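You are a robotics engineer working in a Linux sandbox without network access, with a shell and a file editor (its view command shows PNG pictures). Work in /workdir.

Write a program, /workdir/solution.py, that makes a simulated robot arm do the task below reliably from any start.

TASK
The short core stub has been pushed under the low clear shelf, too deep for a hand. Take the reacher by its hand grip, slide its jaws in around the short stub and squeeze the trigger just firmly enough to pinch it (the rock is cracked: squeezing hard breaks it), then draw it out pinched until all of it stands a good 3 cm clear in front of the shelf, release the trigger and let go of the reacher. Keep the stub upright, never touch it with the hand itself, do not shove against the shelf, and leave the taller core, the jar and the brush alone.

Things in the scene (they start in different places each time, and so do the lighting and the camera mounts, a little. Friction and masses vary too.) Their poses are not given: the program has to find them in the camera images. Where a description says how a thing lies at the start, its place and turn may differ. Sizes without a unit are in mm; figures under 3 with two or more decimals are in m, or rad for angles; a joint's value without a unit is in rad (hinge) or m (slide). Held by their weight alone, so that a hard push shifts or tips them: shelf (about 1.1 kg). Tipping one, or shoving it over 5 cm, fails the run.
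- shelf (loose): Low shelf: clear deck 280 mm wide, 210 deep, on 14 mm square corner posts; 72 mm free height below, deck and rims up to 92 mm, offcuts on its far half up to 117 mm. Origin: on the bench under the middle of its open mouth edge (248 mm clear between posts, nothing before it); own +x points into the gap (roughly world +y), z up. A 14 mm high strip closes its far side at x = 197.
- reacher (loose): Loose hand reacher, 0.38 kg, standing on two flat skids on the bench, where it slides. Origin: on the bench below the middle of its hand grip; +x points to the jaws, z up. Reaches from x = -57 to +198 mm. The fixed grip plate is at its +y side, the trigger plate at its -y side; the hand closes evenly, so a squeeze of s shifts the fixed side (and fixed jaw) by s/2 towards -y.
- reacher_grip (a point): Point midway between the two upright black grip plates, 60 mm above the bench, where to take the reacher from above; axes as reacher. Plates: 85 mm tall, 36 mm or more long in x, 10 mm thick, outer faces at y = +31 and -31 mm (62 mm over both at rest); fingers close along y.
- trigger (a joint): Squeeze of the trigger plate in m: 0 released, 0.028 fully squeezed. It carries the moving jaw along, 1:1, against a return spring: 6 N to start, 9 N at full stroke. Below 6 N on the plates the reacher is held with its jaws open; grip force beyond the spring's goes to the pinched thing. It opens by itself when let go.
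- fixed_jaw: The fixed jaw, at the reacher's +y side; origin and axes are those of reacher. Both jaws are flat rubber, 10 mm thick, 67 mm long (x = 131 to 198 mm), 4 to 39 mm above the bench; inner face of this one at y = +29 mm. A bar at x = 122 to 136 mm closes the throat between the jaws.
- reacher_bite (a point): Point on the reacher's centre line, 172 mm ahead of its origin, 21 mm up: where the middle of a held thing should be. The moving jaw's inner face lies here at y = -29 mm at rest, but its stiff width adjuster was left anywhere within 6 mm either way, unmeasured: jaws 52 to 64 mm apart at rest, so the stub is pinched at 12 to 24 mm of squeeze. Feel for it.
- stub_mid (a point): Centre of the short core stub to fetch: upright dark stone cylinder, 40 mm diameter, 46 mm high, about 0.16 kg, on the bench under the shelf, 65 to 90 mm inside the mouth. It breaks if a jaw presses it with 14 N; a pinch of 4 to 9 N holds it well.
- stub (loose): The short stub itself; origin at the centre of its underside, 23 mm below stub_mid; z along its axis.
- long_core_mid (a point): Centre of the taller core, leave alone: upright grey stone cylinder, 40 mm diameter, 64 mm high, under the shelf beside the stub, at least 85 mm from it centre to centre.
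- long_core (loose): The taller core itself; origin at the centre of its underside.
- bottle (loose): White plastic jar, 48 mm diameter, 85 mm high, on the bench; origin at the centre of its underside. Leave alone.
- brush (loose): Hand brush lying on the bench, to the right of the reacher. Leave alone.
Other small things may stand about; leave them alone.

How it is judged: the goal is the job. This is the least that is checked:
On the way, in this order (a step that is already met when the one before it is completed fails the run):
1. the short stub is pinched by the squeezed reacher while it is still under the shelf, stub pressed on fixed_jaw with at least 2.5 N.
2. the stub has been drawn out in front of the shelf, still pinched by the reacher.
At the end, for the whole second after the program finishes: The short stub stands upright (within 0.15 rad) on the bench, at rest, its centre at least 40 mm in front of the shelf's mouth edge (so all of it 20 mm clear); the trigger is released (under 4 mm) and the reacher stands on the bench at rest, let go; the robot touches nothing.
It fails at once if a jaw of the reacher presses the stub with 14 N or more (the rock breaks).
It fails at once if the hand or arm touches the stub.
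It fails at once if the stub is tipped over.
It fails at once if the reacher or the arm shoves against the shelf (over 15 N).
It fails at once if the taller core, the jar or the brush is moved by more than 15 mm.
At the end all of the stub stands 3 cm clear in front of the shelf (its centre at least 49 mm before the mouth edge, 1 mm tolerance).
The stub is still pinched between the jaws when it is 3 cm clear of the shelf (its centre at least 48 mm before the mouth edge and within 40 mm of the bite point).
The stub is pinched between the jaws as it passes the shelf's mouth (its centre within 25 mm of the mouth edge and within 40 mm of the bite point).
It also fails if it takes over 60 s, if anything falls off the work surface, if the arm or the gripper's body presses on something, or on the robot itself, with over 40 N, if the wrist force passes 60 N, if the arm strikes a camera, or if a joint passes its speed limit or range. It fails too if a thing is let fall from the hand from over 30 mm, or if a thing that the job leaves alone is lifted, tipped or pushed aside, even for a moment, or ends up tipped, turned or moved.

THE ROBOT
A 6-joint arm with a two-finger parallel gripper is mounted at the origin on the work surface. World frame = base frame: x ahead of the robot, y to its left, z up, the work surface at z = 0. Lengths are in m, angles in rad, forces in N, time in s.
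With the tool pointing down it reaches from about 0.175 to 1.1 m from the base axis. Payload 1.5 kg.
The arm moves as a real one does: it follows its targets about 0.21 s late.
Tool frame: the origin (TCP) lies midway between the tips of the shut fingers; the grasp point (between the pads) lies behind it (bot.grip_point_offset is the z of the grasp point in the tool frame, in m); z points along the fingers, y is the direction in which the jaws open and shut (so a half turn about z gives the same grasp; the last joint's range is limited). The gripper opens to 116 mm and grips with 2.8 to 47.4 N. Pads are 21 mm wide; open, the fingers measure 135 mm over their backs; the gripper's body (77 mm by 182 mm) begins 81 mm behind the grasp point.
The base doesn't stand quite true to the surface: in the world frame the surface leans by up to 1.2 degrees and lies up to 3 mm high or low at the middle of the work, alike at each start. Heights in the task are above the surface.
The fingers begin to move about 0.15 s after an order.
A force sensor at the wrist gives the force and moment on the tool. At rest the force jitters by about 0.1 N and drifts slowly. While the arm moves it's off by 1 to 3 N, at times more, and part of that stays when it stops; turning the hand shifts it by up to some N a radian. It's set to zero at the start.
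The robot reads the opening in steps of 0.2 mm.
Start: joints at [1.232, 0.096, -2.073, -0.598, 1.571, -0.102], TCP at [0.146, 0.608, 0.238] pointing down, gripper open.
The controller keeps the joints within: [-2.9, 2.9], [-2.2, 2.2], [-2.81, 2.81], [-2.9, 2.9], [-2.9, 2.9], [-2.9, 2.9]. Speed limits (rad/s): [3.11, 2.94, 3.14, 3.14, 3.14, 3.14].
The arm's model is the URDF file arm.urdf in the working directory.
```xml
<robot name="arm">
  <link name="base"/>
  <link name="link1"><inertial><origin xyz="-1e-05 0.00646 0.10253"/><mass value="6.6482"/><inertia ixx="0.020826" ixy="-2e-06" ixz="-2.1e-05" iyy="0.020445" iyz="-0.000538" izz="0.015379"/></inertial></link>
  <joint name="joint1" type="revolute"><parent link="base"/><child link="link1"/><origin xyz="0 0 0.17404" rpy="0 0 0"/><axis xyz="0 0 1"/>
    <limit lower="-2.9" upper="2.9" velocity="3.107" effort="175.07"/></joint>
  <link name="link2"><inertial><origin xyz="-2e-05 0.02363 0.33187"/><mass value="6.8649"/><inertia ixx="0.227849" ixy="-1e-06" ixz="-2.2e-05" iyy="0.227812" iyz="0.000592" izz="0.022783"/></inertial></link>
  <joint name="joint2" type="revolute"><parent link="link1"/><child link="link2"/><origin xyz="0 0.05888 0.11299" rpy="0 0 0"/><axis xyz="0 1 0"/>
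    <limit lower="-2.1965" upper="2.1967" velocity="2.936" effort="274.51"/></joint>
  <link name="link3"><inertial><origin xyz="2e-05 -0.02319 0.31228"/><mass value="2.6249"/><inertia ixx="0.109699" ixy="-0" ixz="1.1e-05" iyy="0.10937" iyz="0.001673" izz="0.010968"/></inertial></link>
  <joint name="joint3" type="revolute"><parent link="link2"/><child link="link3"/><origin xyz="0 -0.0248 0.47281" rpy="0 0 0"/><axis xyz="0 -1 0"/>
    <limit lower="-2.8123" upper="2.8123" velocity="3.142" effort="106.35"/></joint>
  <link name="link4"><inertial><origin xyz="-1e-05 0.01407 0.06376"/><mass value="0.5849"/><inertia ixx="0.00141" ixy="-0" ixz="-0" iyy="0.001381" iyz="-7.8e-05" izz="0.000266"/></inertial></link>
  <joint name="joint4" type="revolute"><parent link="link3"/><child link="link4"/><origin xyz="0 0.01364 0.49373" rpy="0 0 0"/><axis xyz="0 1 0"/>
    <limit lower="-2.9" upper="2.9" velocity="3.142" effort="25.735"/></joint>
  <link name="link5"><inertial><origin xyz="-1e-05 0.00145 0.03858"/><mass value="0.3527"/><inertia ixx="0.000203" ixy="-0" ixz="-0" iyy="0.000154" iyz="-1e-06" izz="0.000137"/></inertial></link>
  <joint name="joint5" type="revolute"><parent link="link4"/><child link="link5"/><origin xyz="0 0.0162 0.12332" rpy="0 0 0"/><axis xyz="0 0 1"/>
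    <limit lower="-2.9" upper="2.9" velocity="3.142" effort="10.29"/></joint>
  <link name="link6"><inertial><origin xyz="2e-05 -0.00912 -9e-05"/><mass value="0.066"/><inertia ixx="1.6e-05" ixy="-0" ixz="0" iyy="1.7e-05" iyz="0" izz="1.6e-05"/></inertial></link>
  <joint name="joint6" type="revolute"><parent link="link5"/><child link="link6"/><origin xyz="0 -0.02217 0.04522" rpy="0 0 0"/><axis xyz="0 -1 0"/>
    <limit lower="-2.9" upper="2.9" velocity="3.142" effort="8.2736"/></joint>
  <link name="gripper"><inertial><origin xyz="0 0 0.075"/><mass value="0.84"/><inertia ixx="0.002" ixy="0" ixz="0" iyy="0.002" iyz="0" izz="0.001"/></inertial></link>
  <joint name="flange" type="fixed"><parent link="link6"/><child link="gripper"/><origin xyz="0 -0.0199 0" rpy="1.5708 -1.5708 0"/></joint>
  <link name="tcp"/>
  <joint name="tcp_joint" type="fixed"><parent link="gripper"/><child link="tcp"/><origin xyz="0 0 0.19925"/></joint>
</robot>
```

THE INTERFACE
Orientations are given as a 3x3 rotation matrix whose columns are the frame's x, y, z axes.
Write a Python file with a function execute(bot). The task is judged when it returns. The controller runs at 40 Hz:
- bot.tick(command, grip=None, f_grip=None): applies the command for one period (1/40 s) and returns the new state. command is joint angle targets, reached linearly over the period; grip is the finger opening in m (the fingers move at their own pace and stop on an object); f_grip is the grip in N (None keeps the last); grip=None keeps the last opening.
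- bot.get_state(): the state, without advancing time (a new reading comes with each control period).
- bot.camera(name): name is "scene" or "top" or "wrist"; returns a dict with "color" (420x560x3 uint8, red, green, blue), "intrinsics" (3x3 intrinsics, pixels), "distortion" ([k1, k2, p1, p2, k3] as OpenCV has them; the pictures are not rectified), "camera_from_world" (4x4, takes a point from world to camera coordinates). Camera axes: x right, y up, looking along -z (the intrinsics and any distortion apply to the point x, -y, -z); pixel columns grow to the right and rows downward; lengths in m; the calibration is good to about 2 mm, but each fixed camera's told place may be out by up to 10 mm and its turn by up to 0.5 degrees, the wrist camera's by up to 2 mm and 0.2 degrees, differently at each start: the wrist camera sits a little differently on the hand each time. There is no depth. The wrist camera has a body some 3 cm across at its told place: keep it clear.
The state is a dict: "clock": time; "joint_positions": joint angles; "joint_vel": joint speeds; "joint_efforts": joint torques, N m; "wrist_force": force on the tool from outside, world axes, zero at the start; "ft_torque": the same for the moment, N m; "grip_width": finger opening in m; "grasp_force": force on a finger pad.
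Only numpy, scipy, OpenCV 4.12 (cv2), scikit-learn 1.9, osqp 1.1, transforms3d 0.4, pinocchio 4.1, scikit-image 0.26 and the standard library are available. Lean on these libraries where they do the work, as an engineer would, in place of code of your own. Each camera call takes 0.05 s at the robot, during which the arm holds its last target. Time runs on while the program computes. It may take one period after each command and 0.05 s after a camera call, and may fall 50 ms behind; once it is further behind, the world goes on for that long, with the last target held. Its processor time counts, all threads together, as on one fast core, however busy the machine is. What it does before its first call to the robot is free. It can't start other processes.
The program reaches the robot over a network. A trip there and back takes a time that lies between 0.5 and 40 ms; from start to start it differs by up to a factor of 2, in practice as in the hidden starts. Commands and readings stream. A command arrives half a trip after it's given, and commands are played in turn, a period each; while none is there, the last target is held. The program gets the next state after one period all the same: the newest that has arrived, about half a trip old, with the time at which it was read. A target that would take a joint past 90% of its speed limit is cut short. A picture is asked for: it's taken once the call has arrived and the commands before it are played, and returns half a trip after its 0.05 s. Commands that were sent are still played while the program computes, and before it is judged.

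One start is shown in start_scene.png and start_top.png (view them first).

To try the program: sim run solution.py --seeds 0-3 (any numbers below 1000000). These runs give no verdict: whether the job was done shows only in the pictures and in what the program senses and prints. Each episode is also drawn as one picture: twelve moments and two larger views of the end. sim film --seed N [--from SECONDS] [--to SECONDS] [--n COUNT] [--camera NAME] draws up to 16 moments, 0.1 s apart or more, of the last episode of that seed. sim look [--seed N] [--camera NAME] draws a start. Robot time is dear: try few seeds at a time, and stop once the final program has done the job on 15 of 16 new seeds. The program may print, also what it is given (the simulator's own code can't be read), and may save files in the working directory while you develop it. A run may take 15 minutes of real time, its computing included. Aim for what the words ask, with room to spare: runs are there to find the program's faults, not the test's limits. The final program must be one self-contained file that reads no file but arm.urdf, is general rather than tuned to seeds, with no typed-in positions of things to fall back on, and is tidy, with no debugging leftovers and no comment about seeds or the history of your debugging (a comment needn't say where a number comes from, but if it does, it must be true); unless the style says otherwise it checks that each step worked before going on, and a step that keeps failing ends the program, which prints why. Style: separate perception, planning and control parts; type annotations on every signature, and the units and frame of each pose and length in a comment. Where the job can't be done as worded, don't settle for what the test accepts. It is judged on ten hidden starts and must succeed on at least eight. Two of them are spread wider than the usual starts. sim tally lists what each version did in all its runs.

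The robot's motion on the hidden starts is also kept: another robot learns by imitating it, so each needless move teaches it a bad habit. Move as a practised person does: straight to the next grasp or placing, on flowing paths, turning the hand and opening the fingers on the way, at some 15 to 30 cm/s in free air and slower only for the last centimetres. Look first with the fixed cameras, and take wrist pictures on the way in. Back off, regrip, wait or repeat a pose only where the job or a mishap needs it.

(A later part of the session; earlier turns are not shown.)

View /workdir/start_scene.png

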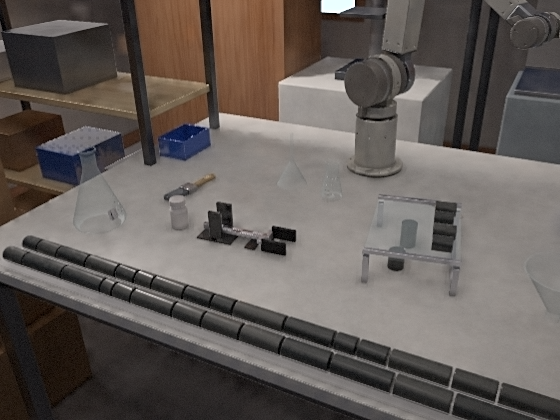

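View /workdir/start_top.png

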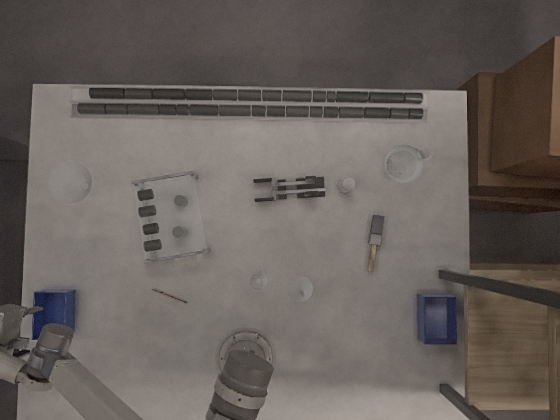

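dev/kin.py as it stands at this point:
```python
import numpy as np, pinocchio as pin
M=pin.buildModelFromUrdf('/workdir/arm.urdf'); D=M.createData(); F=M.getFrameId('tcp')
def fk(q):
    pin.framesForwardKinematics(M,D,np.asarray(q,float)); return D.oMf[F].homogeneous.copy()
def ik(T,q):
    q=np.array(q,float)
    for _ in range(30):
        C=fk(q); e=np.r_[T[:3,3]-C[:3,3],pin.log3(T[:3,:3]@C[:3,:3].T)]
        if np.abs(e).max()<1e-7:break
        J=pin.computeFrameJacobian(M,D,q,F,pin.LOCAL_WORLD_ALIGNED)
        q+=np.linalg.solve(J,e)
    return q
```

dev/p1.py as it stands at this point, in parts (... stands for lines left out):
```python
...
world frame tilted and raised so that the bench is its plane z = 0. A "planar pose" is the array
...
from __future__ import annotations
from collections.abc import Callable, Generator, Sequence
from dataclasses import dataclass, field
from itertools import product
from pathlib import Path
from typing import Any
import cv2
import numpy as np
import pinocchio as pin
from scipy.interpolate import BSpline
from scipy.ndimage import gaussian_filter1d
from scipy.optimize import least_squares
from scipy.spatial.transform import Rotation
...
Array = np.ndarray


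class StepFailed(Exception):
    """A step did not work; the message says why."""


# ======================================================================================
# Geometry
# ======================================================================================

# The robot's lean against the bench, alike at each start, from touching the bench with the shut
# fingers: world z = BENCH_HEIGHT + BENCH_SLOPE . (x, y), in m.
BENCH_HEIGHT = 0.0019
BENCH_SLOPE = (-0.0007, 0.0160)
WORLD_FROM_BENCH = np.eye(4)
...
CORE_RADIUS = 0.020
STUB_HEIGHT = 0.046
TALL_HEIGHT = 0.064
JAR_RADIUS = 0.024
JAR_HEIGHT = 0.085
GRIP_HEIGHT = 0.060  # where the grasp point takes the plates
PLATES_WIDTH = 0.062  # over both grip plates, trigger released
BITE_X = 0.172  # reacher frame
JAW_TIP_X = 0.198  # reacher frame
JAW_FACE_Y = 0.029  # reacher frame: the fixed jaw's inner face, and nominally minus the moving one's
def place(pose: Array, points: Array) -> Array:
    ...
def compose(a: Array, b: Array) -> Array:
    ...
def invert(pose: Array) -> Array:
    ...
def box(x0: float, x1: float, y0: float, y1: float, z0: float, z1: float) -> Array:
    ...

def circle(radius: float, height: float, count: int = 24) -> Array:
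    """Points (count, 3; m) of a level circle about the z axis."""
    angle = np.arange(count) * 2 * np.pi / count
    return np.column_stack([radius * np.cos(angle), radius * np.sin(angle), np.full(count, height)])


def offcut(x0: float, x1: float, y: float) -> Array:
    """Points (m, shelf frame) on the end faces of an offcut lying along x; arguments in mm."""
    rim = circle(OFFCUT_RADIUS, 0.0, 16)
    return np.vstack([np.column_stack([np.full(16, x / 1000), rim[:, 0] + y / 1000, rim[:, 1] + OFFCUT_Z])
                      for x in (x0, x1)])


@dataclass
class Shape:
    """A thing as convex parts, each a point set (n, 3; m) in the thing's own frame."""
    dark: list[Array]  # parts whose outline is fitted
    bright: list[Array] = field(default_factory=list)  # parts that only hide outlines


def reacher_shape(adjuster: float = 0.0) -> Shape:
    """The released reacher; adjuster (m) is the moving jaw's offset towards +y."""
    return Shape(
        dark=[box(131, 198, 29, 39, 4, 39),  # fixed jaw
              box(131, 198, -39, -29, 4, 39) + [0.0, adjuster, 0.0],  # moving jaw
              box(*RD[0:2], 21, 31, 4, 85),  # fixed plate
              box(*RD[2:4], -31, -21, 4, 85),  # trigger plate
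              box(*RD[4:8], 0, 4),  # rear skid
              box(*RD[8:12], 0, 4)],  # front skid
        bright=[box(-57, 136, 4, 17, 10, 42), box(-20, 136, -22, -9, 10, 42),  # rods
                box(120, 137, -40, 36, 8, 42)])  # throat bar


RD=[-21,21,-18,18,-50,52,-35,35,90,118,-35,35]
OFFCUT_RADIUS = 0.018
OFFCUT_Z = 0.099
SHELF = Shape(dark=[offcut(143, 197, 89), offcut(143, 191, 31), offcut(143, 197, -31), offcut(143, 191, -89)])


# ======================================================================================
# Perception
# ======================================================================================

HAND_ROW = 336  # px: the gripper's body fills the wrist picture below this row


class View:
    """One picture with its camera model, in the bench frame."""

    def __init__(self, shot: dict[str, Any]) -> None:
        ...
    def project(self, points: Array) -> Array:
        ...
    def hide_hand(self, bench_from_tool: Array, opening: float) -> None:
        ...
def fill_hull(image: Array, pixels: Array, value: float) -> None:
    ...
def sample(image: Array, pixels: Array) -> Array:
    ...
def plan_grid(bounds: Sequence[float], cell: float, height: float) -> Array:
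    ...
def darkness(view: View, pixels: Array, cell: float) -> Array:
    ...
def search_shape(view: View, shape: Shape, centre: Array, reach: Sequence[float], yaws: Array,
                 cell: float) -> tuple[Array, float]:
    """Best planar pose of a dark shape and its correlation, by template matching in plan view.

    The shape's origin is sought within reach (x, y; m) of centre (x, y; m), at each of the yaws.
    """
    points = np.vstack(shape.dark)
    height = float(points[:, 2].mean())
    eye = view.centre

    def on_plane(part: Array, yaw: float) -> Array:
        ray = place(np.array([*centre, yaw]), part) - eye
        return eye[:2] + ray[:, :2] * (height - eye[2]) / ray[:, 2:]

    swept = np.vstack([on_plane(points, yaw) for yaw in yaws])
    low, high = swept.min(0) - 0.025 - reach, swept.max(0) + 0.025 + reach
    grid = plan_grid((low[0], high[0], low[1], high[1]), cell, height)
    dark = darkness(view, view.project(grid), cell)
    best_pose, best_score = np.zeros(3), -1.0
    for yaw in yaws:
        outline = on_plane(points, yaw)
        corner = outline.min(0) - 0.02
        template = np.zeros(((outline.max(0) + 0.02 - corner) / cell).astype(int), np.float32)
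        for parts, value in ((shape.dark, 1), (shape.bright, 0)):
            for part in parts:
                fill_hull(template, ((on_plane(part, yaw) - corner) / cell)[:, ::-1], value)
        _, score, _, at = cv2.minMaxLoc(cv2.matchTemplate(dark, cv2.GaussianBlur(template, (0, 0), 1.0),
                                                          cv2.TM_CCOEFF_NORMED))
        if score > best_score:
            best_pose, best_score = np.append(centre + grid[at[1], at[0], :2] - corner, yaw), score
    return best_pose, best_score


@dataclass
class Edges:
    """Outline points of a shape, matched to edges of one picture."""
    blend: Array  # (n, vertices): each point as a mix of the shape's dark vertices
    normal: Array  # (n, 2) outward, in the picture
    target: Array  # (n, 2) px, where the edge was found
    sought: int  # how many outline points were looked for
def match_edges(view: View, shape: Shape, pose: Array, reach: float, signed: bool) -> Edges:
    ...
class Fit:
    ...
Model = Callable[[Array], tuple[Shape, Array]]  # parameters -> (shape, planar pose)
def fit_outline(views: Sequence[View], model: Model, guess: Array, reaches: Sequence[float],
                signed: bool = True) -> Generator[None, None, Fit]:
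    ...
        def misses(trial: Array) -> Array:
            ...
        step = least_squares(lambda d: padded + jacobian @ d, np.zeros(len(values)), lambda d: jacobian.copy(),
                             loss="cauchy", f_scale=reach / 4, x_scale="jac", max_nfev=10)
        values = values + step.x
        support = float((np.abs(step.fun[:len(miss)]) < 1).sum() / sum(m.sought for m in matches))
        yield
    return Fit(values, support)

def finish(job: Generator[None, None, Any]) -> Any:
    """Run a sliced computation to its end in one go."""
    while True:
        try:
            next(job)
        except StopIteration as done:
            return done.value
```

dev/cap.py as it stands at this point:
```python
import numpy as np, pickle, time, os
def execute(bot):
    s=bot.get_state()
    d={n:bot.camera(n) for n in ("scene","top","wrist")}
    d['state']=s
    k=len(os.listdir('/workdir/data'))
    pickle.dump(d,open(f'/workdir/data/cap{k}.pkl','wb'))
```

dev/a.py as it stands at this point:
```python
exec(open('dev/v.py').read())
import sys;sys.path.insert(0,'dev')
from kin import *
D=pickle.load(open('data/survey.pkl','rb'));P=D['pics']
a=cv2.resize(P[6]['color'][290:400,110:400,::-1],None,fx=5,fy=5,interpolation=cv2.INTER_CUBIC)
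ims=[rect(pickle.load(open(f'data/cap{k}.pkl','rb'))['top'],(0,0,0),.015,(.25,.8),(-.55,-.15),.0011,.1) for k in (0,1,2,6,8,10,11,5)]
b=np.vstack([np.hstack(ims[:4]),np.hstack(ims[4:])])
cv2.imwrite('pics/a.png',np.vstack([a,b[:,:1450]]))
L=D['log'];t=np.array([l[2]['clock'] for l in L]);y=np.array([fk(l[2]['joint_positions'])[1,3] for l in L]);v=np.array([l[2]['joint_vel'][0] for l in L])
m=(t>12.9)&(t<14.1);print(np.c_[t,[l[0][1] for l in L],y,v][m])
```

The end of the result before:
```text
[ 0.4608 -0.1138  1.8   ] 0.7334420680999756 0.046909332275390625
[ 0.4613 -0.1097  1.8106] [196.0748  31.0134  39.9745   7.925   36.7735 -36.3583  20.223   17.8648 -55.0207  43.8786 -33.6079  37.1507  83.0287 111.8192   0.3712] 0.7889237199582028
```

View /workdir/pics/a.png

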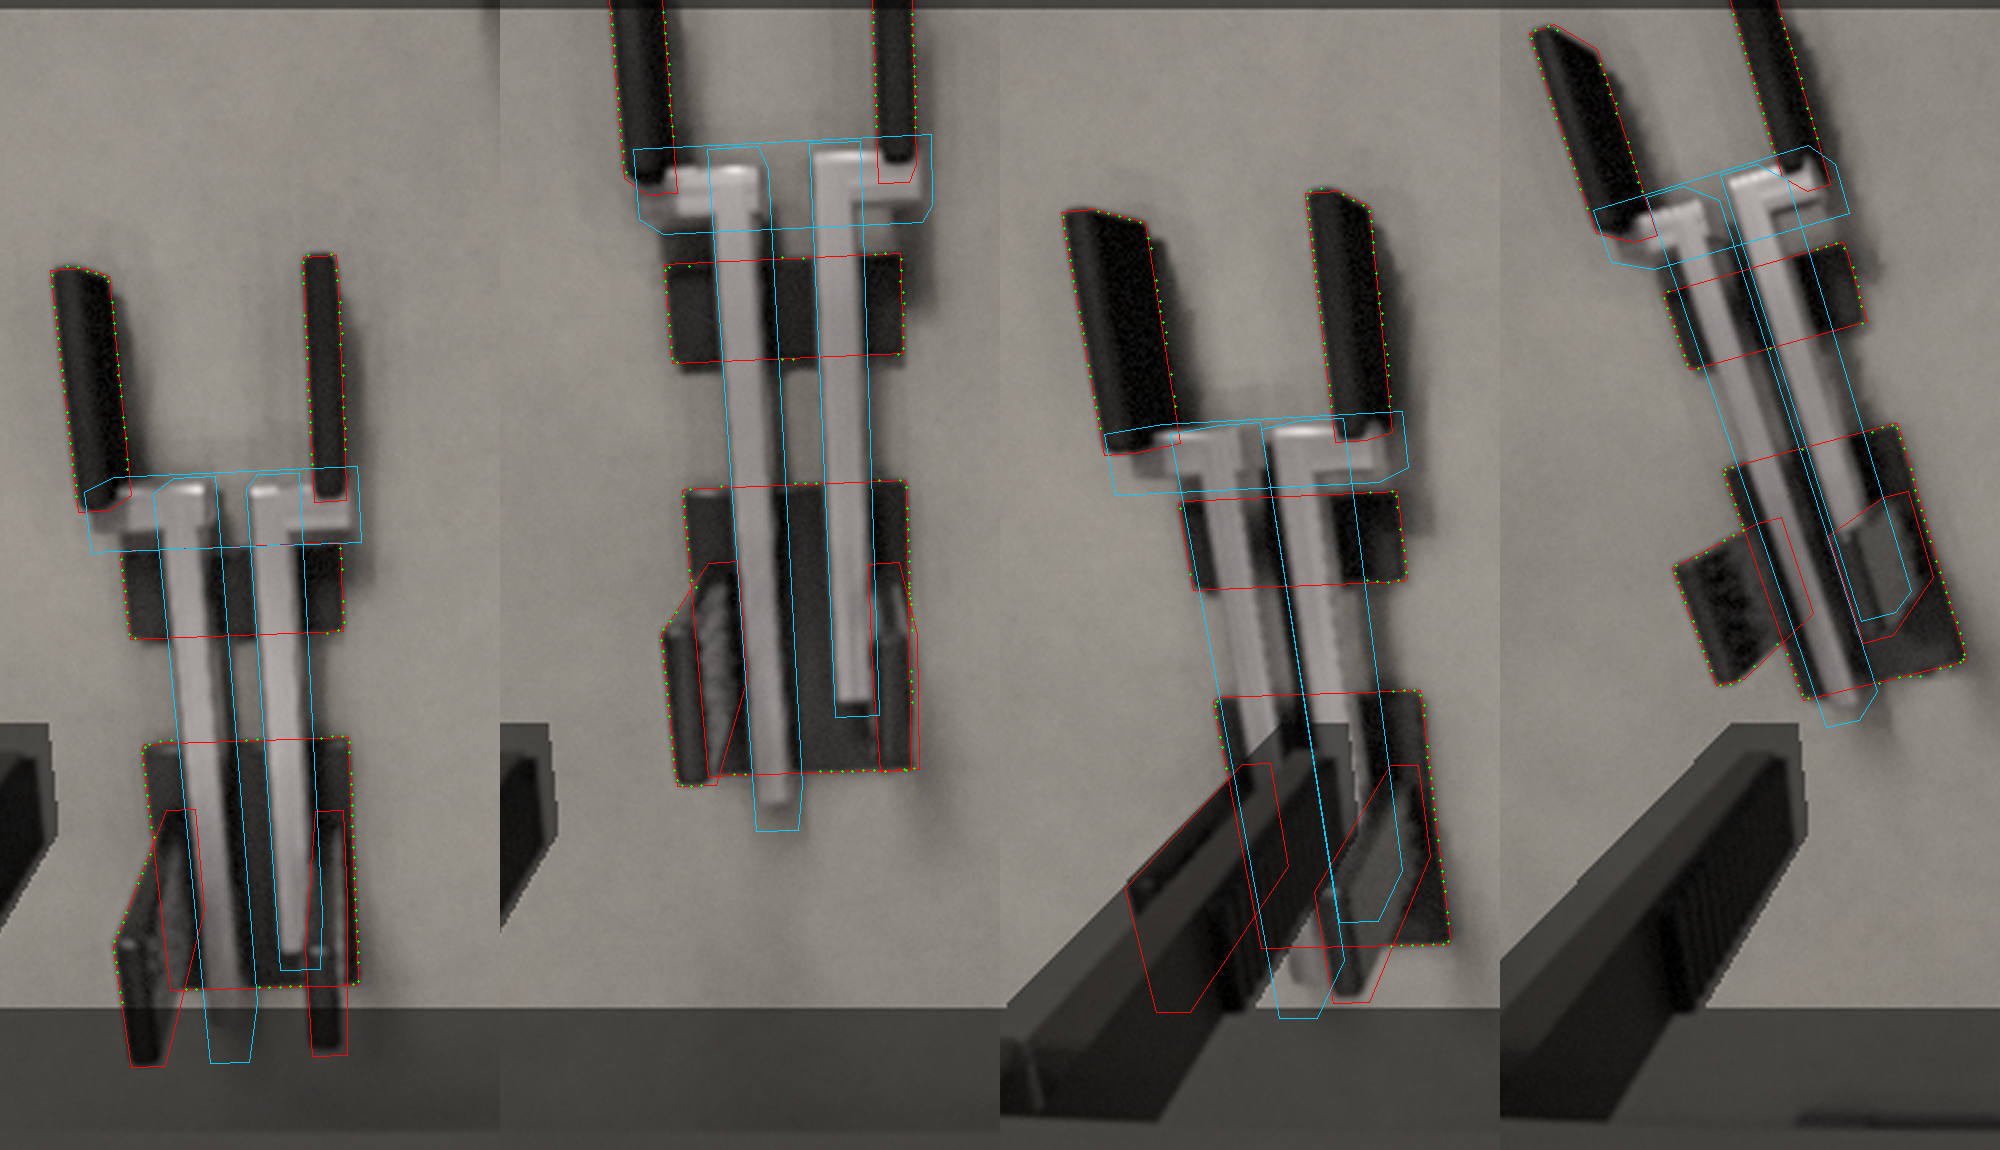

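```bash
cd /workdir; python3 - <<'E'
s=open('dev/p1.py').read()
a=s.index('def offcut(');b=s.index('@dataclass\nclass Shape')
s=s[:a]+'''def offcut(x0: float, x1: float, y: float) -> Array:
    """Points (m, shelf frame) round the ends of an offcut lying along x on the deck; arguments in mm."""
    rim = circle(0.0175, 0.0, 16)
    return np.vstack([np.column_stack([np.full(16, x / 1000), rim[:, 0] + y / 1000, rim[:, 1] + 0.099])
                      for x in (x0, x1)])


'''+s[b:]
a=s.index('def reacher_shape');b=s.index('# ======================================================================================\n# Perception')
s=s[:a]+'''def reacher_shape(adjuster: float = 0.0) -> Shape:
    """The released reacher as it looks in pictures; adjuster (m) is the moving jaw's offset towards +y."""
    return Shape(
        dark=[box(131, 196, 29.5, 38.5, 7, 37),  # fixed jaw
              box(131, 196, -38.5, -29.5, 7, 37) + [0.0, adjuster, 0.0],  # moving jaw
              box(-20, 20, 20.5, 29.7, 4, 85),  # fixed plate
              box(-18, 18, -29.7, -20.5, 4, 85),  # trigger plate
              box(-55, 44, -35.3, 35.3, 0, 4),  # rear skid
              box(83, 112, -35.3, 35.3, 0, 4)],  # front skid
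        bright=[box(-54, 134, 3, 15, 10, 42), box(-18, 134, -23, -11, 10, 42),  # rods
                box(120, 135, -40, 34, 8, 42)])  # throat bar


# The shelf is clear, so it is known by the four dark offcuts on its deck.
SHELF = Shape([offcut(147, 197, 86), offcut(147, 191, 30), offcut(147, 197, -30), offcut(147, 191, -86)])
SHELF_POSTS = np.array([[0.007, 0.131], [0.007, -0.131]])  # m, shelf frame: the two at the mouth


'''+s[b:]
s=s[:s.index('def finish(')]
s+='''
def finish(job: Generator[None, None, Any]) -> Any:
    """Run a sliced computation to its end in one go and return its result."""
    while True:
        try:
            next(job)
        except StopIteration as done:
            return done.value


def shelf_model(values: Array) -> tuple[Shape, Array]:
    """Parameters: the shelf's planar pose."""
    return SHELF, values


def reacher_model(values: Array) -> tuple[Shape, Array]:
    """Parameters: the reacher's planar pose and, optionally, its adjuster's offset (m)."""
    return reacher_shape(*values[3:]), values[:3]


def core_model(values: Array) -> tuple[Shape, Array]:
    """Parameters: x, y and height (m) of the middle of a core's top face."""
    return Shape([circle(CORE_RADIUS, values[2], 32)]), np.array([values[0], values[1], 0.0])


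def find_roughly(top: View, model: Model, name: str) -> Array:
    """Planar pose of the shelf or the reacher from the top camera, good to some 20 mm."""
    shape, _ = model(np.zeros(3))
    pose, _ = search_shape(top, shape, WORK_CENTRE, WORK_REACH, np.radians(np.arange(15, 166, 6)), 0.005)
    pose, score = search_shape(top, shape, pose[:2], (0.02, 0.02), pose[2] + np.radians(np.arange(-6, 7, 1.5)), 0.003)
    if score < 0.45:
        raise StepFailed(f"the top camera does not show the {name} (match {score:.2f})")
    return pose


def find_closely(views: Sequence[View], model: Model, guess: Array, name: str) -> Generator[None, None, Array]:
    """The model's parameters from wrist pictures; the first must show most of the thing."""
    values = np.array(guess, float)
    values[:3], _ = search_shape(views[0], model(values)[0], values[:2], (0.03, 0.03),
                                 values[2] + np.radians([-3.0, 0.0, 3.0]), 0.003)
    yield
    fit = yield from fit_outline(views, model, values, (7, 4, 2.5, 2))
    if fit.support < 0.45:
        raise StepFailed(f"the wrist pictures do not show the {name} well (outline {fit.support:.0%})")
    return fit.values


def ring_votes(view: View, grid: Array, cell: float) -> Array:
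    """For each point of a level grid (m), how much the view shows a core's rim around it, at most 1."""
    pixels = view.project(grid)
    plan = sample(view.gray, pixels)
    gradient = cv2.Sobel(plan, cv2.CV_32F, 0, 1, scale=1 / 8) + 1j * cv2.Sobel(plan, cv2.CV_32F, 1, 0, scale=1 / 8)
    usable = cv2.erode(sample(view.usable, pixels), np.ones((3, 3), np.uint8))
    # Squaring doubles the angle, so that dark-to-bright and bright-to-dark edges count alike.
    direction = usable * gradient ** 2 / (np.abs(gradient) ** 2 + 2.0 ** 2)
    half = int(CORE_RADIUS / cell) + 3
    steps = np.arange(-half, half + 1) * cell
    radial = steps[:, None] + 1j * steps[None, :]
    weight = np.exp(-0.5 * ((np.abs(radial) - CORE_RADIUS) / (0.7 * cell)) ** 2)
    kernel = weight / weight.sum() * np.exp(2j * np.angle(radial))
    return sum(cv2.filter2D(part(direction).astype(np.float32), -1, part(kernel).astype(np.float32),
                            borderType=cv2.BORDER_CONSTANT) for part in (np.real, np.imag))


def find_cores(views: Sequence[View], shelf: Array) -> Generator[None, None, tuple[Array, Array]]:
    """Places (x, y; m) of the stub and of the taller core, told apart by the parallax of their tops."""
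    cell = 0.00125
    grid = plan_grid((-0.07, 0.14, -0.13, 0.13), cell, 0.0)  # shelf frame
    places = place(shelf, grid)
    votes = {}
    for height in (STUB_HEIGHT, TALL_HEIGHT):
        votes[height] = np.zeros(grid.shape[:2])
        for view in views:
            votes[height] += ring_votes(view, places + [0.0, 0.0, height], cell) / len(views)
            yield
    either = np.maximum(*votes.values())
    cores = []  # x, y, height
    for _ in range(2):
        at = np.unravel_index(np.argmax(either), either.shape)
        either[np.linalg.norm(grid - grid[at], axis=-1) < 0.05] = -1
        height = max(votes, key=lambda h: votes[h][at])
        fit = yield from fit_outline(views, core_model, np.append(places[at][:2], height), (3, 2, 2), signed=False)
        if fit.support < 0.4:
            raise StepFailed(f"the wrist pictures do not show both cores well (outline {fit.support:.0%})")
        cores.append(fit.values)
    stub, tall = sorted(cores, key=lambda core: core[2])
    if abs(stub[2] - STUB_HEIGHT) > 0.008 or abs(tall[2] - TALL_HEIGHT) > 0.008:
        raise StepFailed(f"cores {stub[2] * 1000:.0f} and {tall[2] * 1000:.0f} mm high: cannot tell which is the stub")
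    return stub[:2], tall[:2]


def register(view: View, reacher: Array) -> Generator[None, None, None]:
    """Shift a fixed camera's projection so that it shows the reacher at its known planar pose."""
    view.shift = np.zeros(2)
    shape = reacher_shape()
    points = np.vstack(shape.dark)
    corner = np.floor(view.project(place(reacher, points)).min(0)).astype(int) - 5
    size = np.ceil(view.project(place(reacher, points)).max(0)).astype(int) + 5 - corner
    template = np.ones(size[::-1], np.float32)
    for parts, value in ((shape.dark, 0), (shape.bright, 1)):
        for part in parts:
            fill_hull(template, view.project(place(reacher, part)) - corner, value)
    slack = 12  # px
    columns, rows = np.meshgrid(*(np.arange(-slack, n + slack) for n in size))
    window = sample(view.gray, np.stack([columns, rows], -1) + corner)
    at = cv2.minMaxLoc(cv2.matchTemplate(window, template, cv2.TM_CCOEFF_NORMED))[3]
    view.shift = np.array(at, float) - slack
    yield


def find_jar(views: Sequence[View], reacher: Array) -> Generator[None, None, Array]:
    """The jar as discs (0 or 1, 3: x, y, radius; m), if it stands near the reacher, from its faint outline."""
    spots = place(reacher, plan_grid((-0.2, 0.16, -0.2, 0.2), 0.004, 0.0))
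    score = np.zeros(spots.shape[:2])
    angles = np.radians(np.arange(0, 360, 30))
    for view in views:
        gx, gy = (cv2.Sobel(view.gray, cv2.CV_32F, dx, 1 - dx, scale=1 / 8) for dx in (1, 0))
        gain = 1 / np.sqrt(gx * gx + gy * gy + 2.0 ** 2)
        for part in reacher_shape().dark + reacher_shape().bright:
            fill_hull(gain, view.project(place(reacher, part)), 0)
        gradient = np.dstack([gx * gain, gy * gain])
        # Over the size of the jar the projection is taken as linear about its axis.
        foot, lid = view.project(spots), view.project(spots + [0.0, 0.0, JAR_HEIGHT])
        away = spots[..., :2] - view.centre[:2]
        away = np.dstack([away / np.linalg.norm(away, axis=-1, keepdims=True), spots[..., 2]])
        deep = view.project(spots + JAR_RADIUS * away) - foot
        wide = view.project(spots + JAR_RADIUS * away[..., [1, 0, 2]] * [-1, 1, 0]) - foot
        outline = []  # pixel and tangent
        for c, s in zip(np.cos(angles), np.sin(angles)):
            if c > -0.1:
                outline.append((lid + 0.9 * (c * deep + s * wide), c * wide - s * deep))
                outline.append((foot - c * deep - s * wide, c * wide - s * deep))
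        for share, side in product((0.15, 0.35, 0.55, 0.9), (-1, 1)):
            outline.append((foot + share * (lid - foot) + side * wide, lid - foot))
        yield
        for pixel, tangent in outline:
            g = sample(gradient, pixel)
            across = g[..., 0] * tangent[..., 1] - g[..., 1] * tangent[..., 0]
            along = g[..., 0] * tangent[..., 0] + g[..., 1] * tangent[..., 1]
            score += (across ** 2 - along ** 2) / (tangent[..., 0] ** 2 + tangent[..., 1] ** 2) / len(outline)
        yield
    at = np.unravel_index(np.argmax(score), score.shape)
    found = score[at] / len(views) > 0.25
    find_jar.dbg=(score[at]/len(views),np.where(np.linalg.norm(spots-spots[at],axis=-1)>.04,score,0).max()/len(views))
    return np.array([[*spots[at][:2], JAR_RADIUS]]) if found else np.zeros((0, 3))


def find_brush(top: View) -> Array:
    """The brush as discs (n, 3: x, y, radius; m), from its wooden handle and its dark bristles."""
    cell = 0.004
    low, high = WORK_CENTRE - WORK_REACH, WORK_CENTRE + WORK_REACH
    grid = plan_grid((low[0] - 0.1, high[0], low[1], high[1]), cell, 0.012)
    color = sample(cv2.blur(top.color, (2, 2)), top.project(grid)).astype(np.float32) + 1
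    warmth = np.log(color[..., 0] / color[..., 2])
    count, labels = cv2.connectedComponents((warmth > np.median(warmth) + 0.2).astype(np.uint8))
    discs = np.zeros((0, 3))
    for label in np.flatnonzero(np.bincount(labels.ravel(), minlength=count) * cell ** 2 > 0.001)[1:]:
        handle = grid[labels == label][:, :2]
        middle = handle.mean(0)
        axis = np.linalg.svd(handle - middle, full_matrices=False)[2][0]
        if not 0.07 < np.ptp(handle @ axis) < 0.14:
            continue
        ends = middle + np.array([-1, 1])[:, None, None] * np.linspace(0.10, 0.14, 5)[:, None] * axis
        ends_gray = sample(top.gray, top.project(np.dstack([ends, np.full((2, 5), 0.012)]))).mean(1)
        axis = axis if ends_gray[1] < ends_gray[0] else -axis
        stations = np.arange(-0.04, 0.141, 0.02)  # m from the handle's middle towards the bristles
        radii = np.where(stations > 0.05, 0.026, 0.014)
        discs = np.vstack([discs, np.column_stack([middle + stations[:, None] * axis, radii])])
    return discs


def clear_view_of_stub(view: View, expected: Array) -> Array:
    """Place (x, y; m) of the upright stub, sought in one wrist picture near where it is expected."""
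    cell = 0.00125
    grid = plan_grid((expected[0] - 0.06, expected[0] + 0.06, expected[1] - 0.06, expected[1] + 0.06), cell, STUB_HEIGHT)
    votes = ring_votes(view, grid, cell)
    at = np.unravel_index(np.argmax(votes), votes.shape)
    if votes[at] < 0.25:
        raise StepFailed("the stub's top face is not to be seen between the jaws")
    return grid[at][:2]

'''
s=s.replace("HAND_ROW = 336","""WORK_CENTRE = np.array([0.55, 0.0])  # m: middle of the part of the bench that is searched
WORK_REACH = np.array([0.3, 0.55])  # m: its half size
HAND_ROW = 336""")
open('dev/p2.py','w').write(s)
E
cat > dev/t1.py <<'E'
import sys,pickle,time;sys.path.insert(0,'dev')
from p2 import *
from kin import fk
np.set_printoptions(precision=4,suppress=True,linewidth=160)
ims=[]
def dr(im,v,shape,pose,c=(0,0,255)):
    for p in shape.dark: cv2.polylines(im,[cv2.convexHull(((v.project(place(pose,p))+.5)*2-.5).round().astype('i4'))],True,c)
for k in range(12):
    d=pickle.load(open(f'data/cap{k}.pkl','rb'));top,sc=View(d['top']),View(d['scene'])
    t=time.time();sh=find_roughly(top,shelf_model,'shelf');r=find_roughly(top,reacher_model,'r');t1=time.time()
    finish(register(top,r));finish(register(sc,r));j=finish(find_jar([top,sc],r));t2=time.time();b=find_brush(top)
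    print(k,sh,r,top.shift,sc.shift,j,np.array(find_jar.dbg),len(b),np.array([t1-t,t2-t1,time.time()-t2]))
    im=cv2.resize(top.color[...,::-1],None,fx=2,fy=2,interpolation=cv2.INTER_CUBIC)
    dr(im,top,SHELF,sh);dr(im,top,reacher_shape(),r)
    for x in np.vstack([j,b]): dr(im,top,Shape([circle(x[2],.005)]),np.r_[x[:2],0],(0,255,0))
    ims.append(im[200:560,220:840])
cv2.imwrite('pics/a.png',np.vstack([np.hstack(ims[i*3:i*3+3]) for i in range(4)]))
P=pickle.load(open('data/survey.pkl','rb'))['pics']
X=np.linalg.inv(fk(P[0]['before']['joint_positions']))@np.linalg.inv(P[0]['camera_from_world'])
V=[]
for p in P:
    v=View(p);v.hide_hand(np.linalg.inv(WORLD_FROM_BENCH)@np.linalg.inv(p['camera_from_world'])@np.linalg.inv(X),.116);V.append(v)
def tm(j):
    ts=[]
    while True:
        t=time.time()
        try: next(j)
        except StopIteration as e: print(np.round(ts,3));return e.value
        ts.append(time.time()-t)
for ids in ((1,2,0),(10,9,11),(10,9)):
    vs=[V[i] for i in ids]
    sh=tm(find_closely(vs,shelf_model,np.array([.615,.17,1.4]),'s'));print(sh,tm(find_cores(vs,sh)))
for ids in ((3,4),(5,),(8,7),(3,)):
    print(tm(find_closely([V[i] for i in ids],reacher_model,np.array([.47,-.1,1.78,0]),'r')))
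E
OMP_NUM_THREADS=1 python3 dev/t1.py
```

View /workdir/pics/a.png

```text
Traceback (most recent call last):
  File "/workdir/dev/t1.py", line 10, in <module>
    t=time.time();sh=find_roughly(top,shelf_model,'shelf');r=find_roughly(top,reacher_model,'r');t1=time.time()
                     ~~~~~~~~~~~~^^^^^^^^^^^^^^^^^^^^^^^^^
  File "/workdir/dev/p2.py", line 340, in find_roughly
    raise StepFailed(f"the top camera does not show the {name} (match {score:.2f})")
p2.StepFailed: the top camera does not show the shelf (match 0.03)
```

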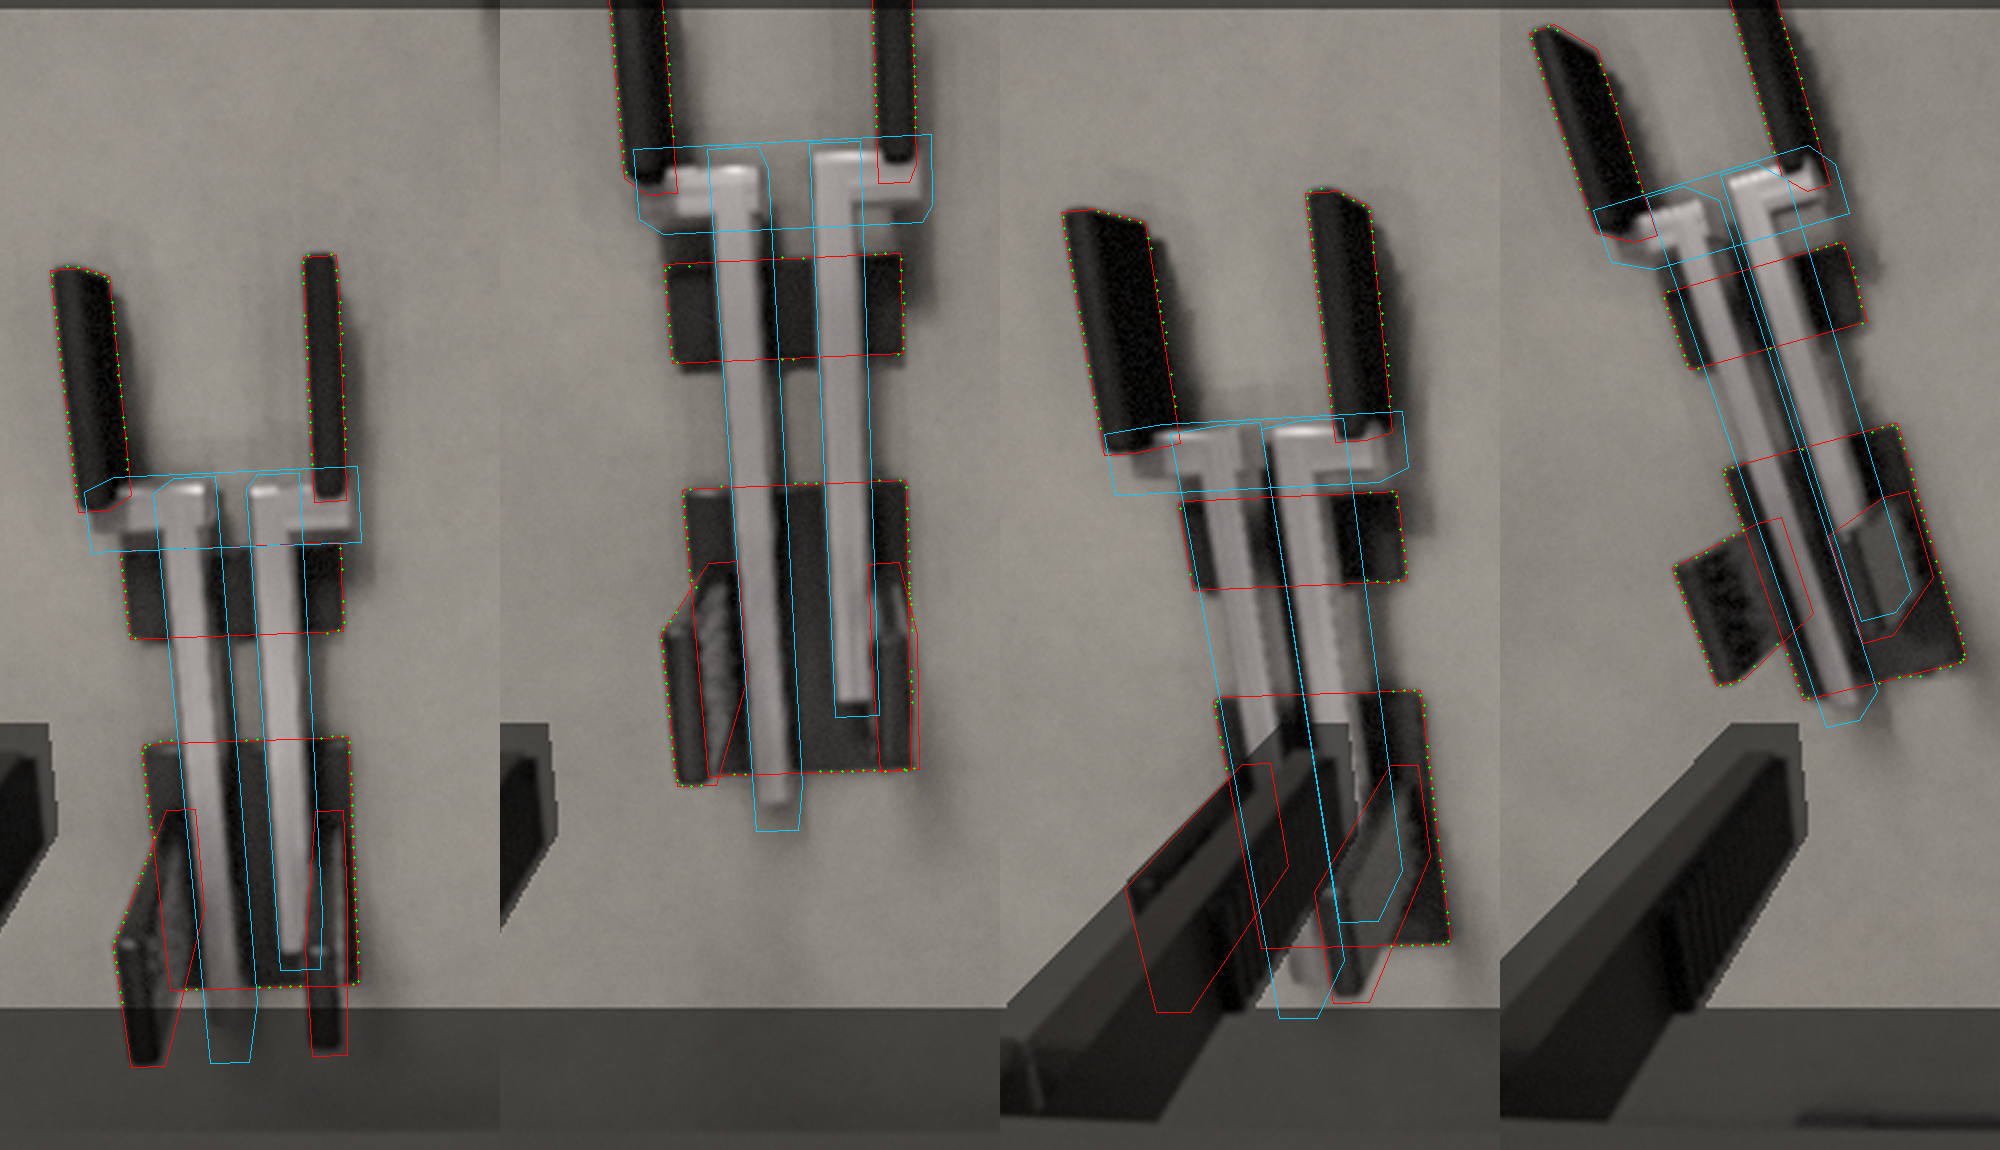

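```bash
cd /workdir; python3 - <<'E'
s=open('dev/p2.py').read()
a=s.index('        _, score, _, at = cv2.minMax');b=s.index('        if score > best_score')
s=s[:a]+'''        template = cv2.GaussianBlur(template, (0, 0), 1.0)
        misfit, _, at, _ = cv2.minMaxLoc(cv2.matchTemplate(dark, template, cv2.TM_SQDIFF))
        score = 1 - misfit / float((template ** 2).sum())
'''+s[b:]
s=s.replace("Best planar pose of a dark shape and its correlation, by template matching in plan view.","Best planar pose of a dark shape and its score (0 bare bench, 1 perfect), matched in plan view.").replace("np.zeros(3), -1.0","np.zeros(3), -np.inf").replace("    if score < 0.45:\n        raise StepFailed(f\"the top","    print(name,round(score,2),round(s0,2),end=' ')\n    if score < 0.3:\n        raise StepFailed(f\"the top").replace("pose, _ = search_shape(top","pose, s0 = search_shape(top")
open('dev/p2.py','w').write(s)
E
OMP_NUM_THREADS=1 python3 dev/t1.py
```

View /workdir/pics/a.png

```text
shelf 0.81 0.79 r -0.09 0.38 
Traceback (most recent call last):
  File "/workdir/dev/t1.py", line 10, in <module>
    t=time.time();sh=find_roughly(top,shelf_model,'shelf');r=find_roughly(top,reacher_model,'r');t1=time.time()
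                                                             ~~~~~~~~~~~~^^^^^^^^^^^^^^^^^^^^^^^
  File "/workdir/dev/p2.py", line 342, in find_roughly
    raise StepFailed(f"the top camera does not show the {name} (match {score:.2f})")
p2.StepFailed: the top camera does not show the r (match -0.09)
```

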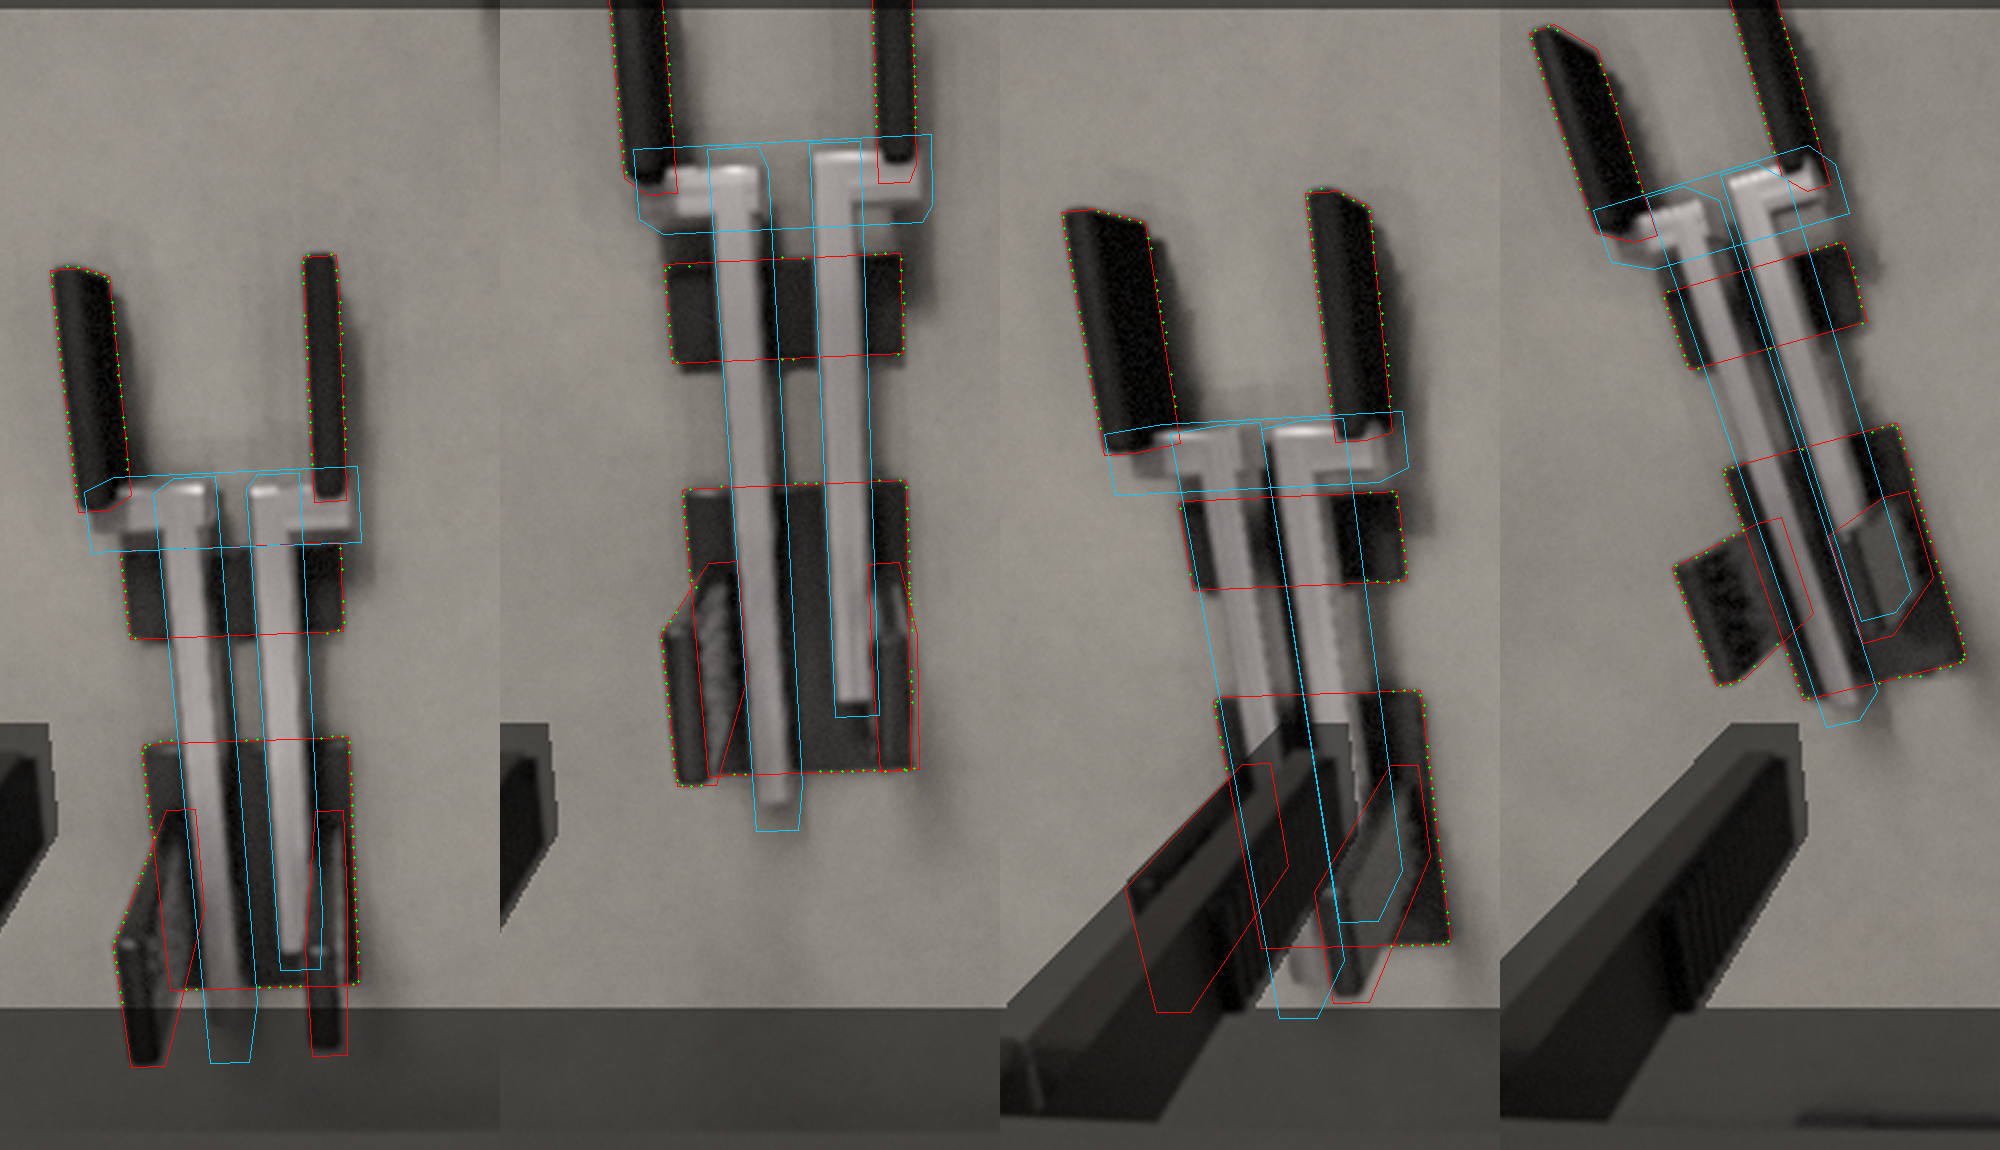

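```bash
cd /workdir; python3 - <<'E'
s=open('dev/p2.py').read()
a=s.index('        template = np.zeros(((outline.max(0)');b=s.index('        if score > best_score')
s=s[:a]+'''        size = ((outline.max(0) + 0.02 - corner) / cell).astype(int)
        fine = np.zeros(4 * size, np.float32)  # drawn four times finer, for the sake of thin parts
        for parts, value in ((shape.dark, 1), (shape.bright, 0)):
            for part in parts:
                fill_hull(fine, (4 * (on_plane(part, yaw) - corner) / cell + 1.5)[:, ::-1], value)
        template = cv2.GaussianBlur(cv2.resize(fine, size[::-1], interpolation=cv2.INTER_AREA), (0, 0), 0.8)
        around = np.zeros_like(template)
        fill_hull(around, ((outline - corner) / cell)[:, ::-1], 1)
        around = cv2.dilate(around, None, iterations=round(0.012 / cell))
        weights = around * (template - template.sum() / around.sum())
        _, peak, _, at = cv2.minMaxLoc(cv2.matchTemplate(dark, weights, cv2.TM_CCORR))
        score = peak / float((weights * template).sum())
'''+s[b:]
open('dev/p2.py','w').write(s)
E
rm pics/a.png; OMP_NUM_THREADS=1 python3 dev/t1.py
```

```text
shelf 0.79 0.85 r 0.97 1.01 0 [0.5742 0.2264 1.7541] [ 0.5521 -0.3198  1.2566] [0. 0.] [-8.  4.] [[ 0.6346 -0.3635  0.024 ]] [0.5704 0.3959] 10 [0.1955 0.0802 0.0184]
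shelf 0.74 0.77 r 1.06 1.03 1 [0.6057 0.1596 1.3614] [ 0.465  -0.1063  1.8064] [0. 0.] [ 2. -5.] [[ 0.2833 -0.0347  0.024 ]] [0.3984 0.2367] 10 [0.1784 0.0641 0.0089]
shelf 0.81 0.87 r 0.95 1.04 2 [0.5618 0.0736 1.6232] [ 0.5855 -0.2575  1.5184] [0. 0.] [1. 3.] [[ 0.6584 -0.3935  0.024 ]] [0.6176 0.3298] 10 [0.1756 0.0582 0.0089]
shelf 0.91 1.0 r 0.92 0.97 3 [0.4643 0.2082 1.4137] [ 0.6567 -0.1891  1.885 ] [0. 0.] [5. 2.] [[ 0.4814 -0.2839  0.024 ]] [0.3496 0.2153] 10 [0.2297 0.0712 0.0112]
shelf 0.85 0.89 r 0.91 0.99 4 [0.464  0.188  1.4661] [ 0.5807 -0.2003  1.2828] [0. 0.] [-3. -1.] [[ 0.6275 -0.3518  0.024 ]] [0.512  0.3208] 10 [0.176  0.0607 0.0087]
shelf 0.93 1.03 r 0.82 0.91 5 [0.5273 0.1283 1.4137] [ 0.5109 -0.2595  1.5184] [0. 0.] [-3. -2.] [[ 0.64   -0.3183  0.024 ]] [0.5559 0.256 ] 10 [0.1701 0.0604 0.0089]
shelf 0.86 0.93 r 0.84 0.97 6 [0.5351 0.1309 1.5184] [ 0.5846 -0.1058  1.4137] [0. 0.] [-2.  3.] [[ 0.656  -0.3196  0.024 ]] [0.4637 0.3267] 0 [0.1594 0.0665 0.008 ]
shelf 0.8 0.86 r 0.93 0.93 7 [0.564  0.1383 1.4661] [ 0.4322 -0.2559  1.4661] [0. 0.] [ 4. -1.] [[ 0.4186 -0.1941  0.024 ]] [0.2985 0.2977] 0 [0.2102 0.0736 0.0098]
shelf 0.92 0.98 r 1.01 0.99 8 [0.4681 0.0552 1.6755] [ 0.3962 -0.2268  1.2566] [0. 0.] [0. 3.] [[ 0.4166 -0.4227  0.024 ]] [0.2558 0.2463] 10 [0.1968 0.0644 0.0091]
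shelf 0.86 0.91 r 0.98 1.08 9 [0.4986 0.086  1.6755] [ 0.4874 -0.2675  1.5184] [0. 0.] [2. 1.] [[ 0.5948 -0.3572  0.024 ]] [0.5387 0.4203] 10 [0.2208 0.0704 0.0112]
shelf 0.94 1.02 r 0.87 0.91 10 [0.413  0.1163 1.3875] [ 0.4072 -0.2065  1.5184] [0. 0.] [-5.  0.] [[ 0.2552 -0.0503  0.024 ]] [0.4227 0.292 ] 10 [0.2217 0.0474 0.007 ]
shelf 0.62 0.65 r 0.91 0.97 11 [0.6373 0.0262 1.4137] [ 0.4617 -0.267   0.9948] [0. 0.] [2. 3.] [[ 0.5977 -0.3219  0.024 ]] [0.6994 0.3298] 10 [0.2229 0.0521 0.0069]
[0.009 0.036 0.019 0.016 0.016]
[0.031 0.013 0.013 0.014 0.013 0.013 0.016 0.011 0.01  0.016 0.012 0.012]
[0.5989 0.1543 1.3751] (array([0.6584, 0.2265]), array([0.563, 0.25 ]))
[0.01  0.026 0.019 0.012 0.013]
[0.011 0.009 0.009 0.009 0.01  0.011 0.011 0.009 0.007 0.01  0.007 0.01 ]
[0.599  0.1542 1.3754] (array([0.6584, 0.2263]), array([0.5633, 0.2497]))
[0.006 0.014 0.008 0.011 0.011]
[0.012 0.011 0.01  0.011 0.011 0.007 0.007 0.01  0.006 0.006]
[0.5989 0.1542 1.3757] (array([0.6585, 0.2264]), array([0.5634, 0.2497]))
[0.01  0.013 0.013 0.011 0.011]
[ 0.46   -0.1101  1.8115  0.0005]
[0.009 0.011 0.008 0.007 0.006]
[ 0.4596 -0.1103  1.8087  0.0004]
[0.008 0.013 0.011 0.01  0.012]
[ 0.4593 -0.1103  1.8099  0.0004]
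[0.01  0.01  0.009 0.007 0.007]
[ 0.4599 -0.1099  1.8116  0.0005]
```

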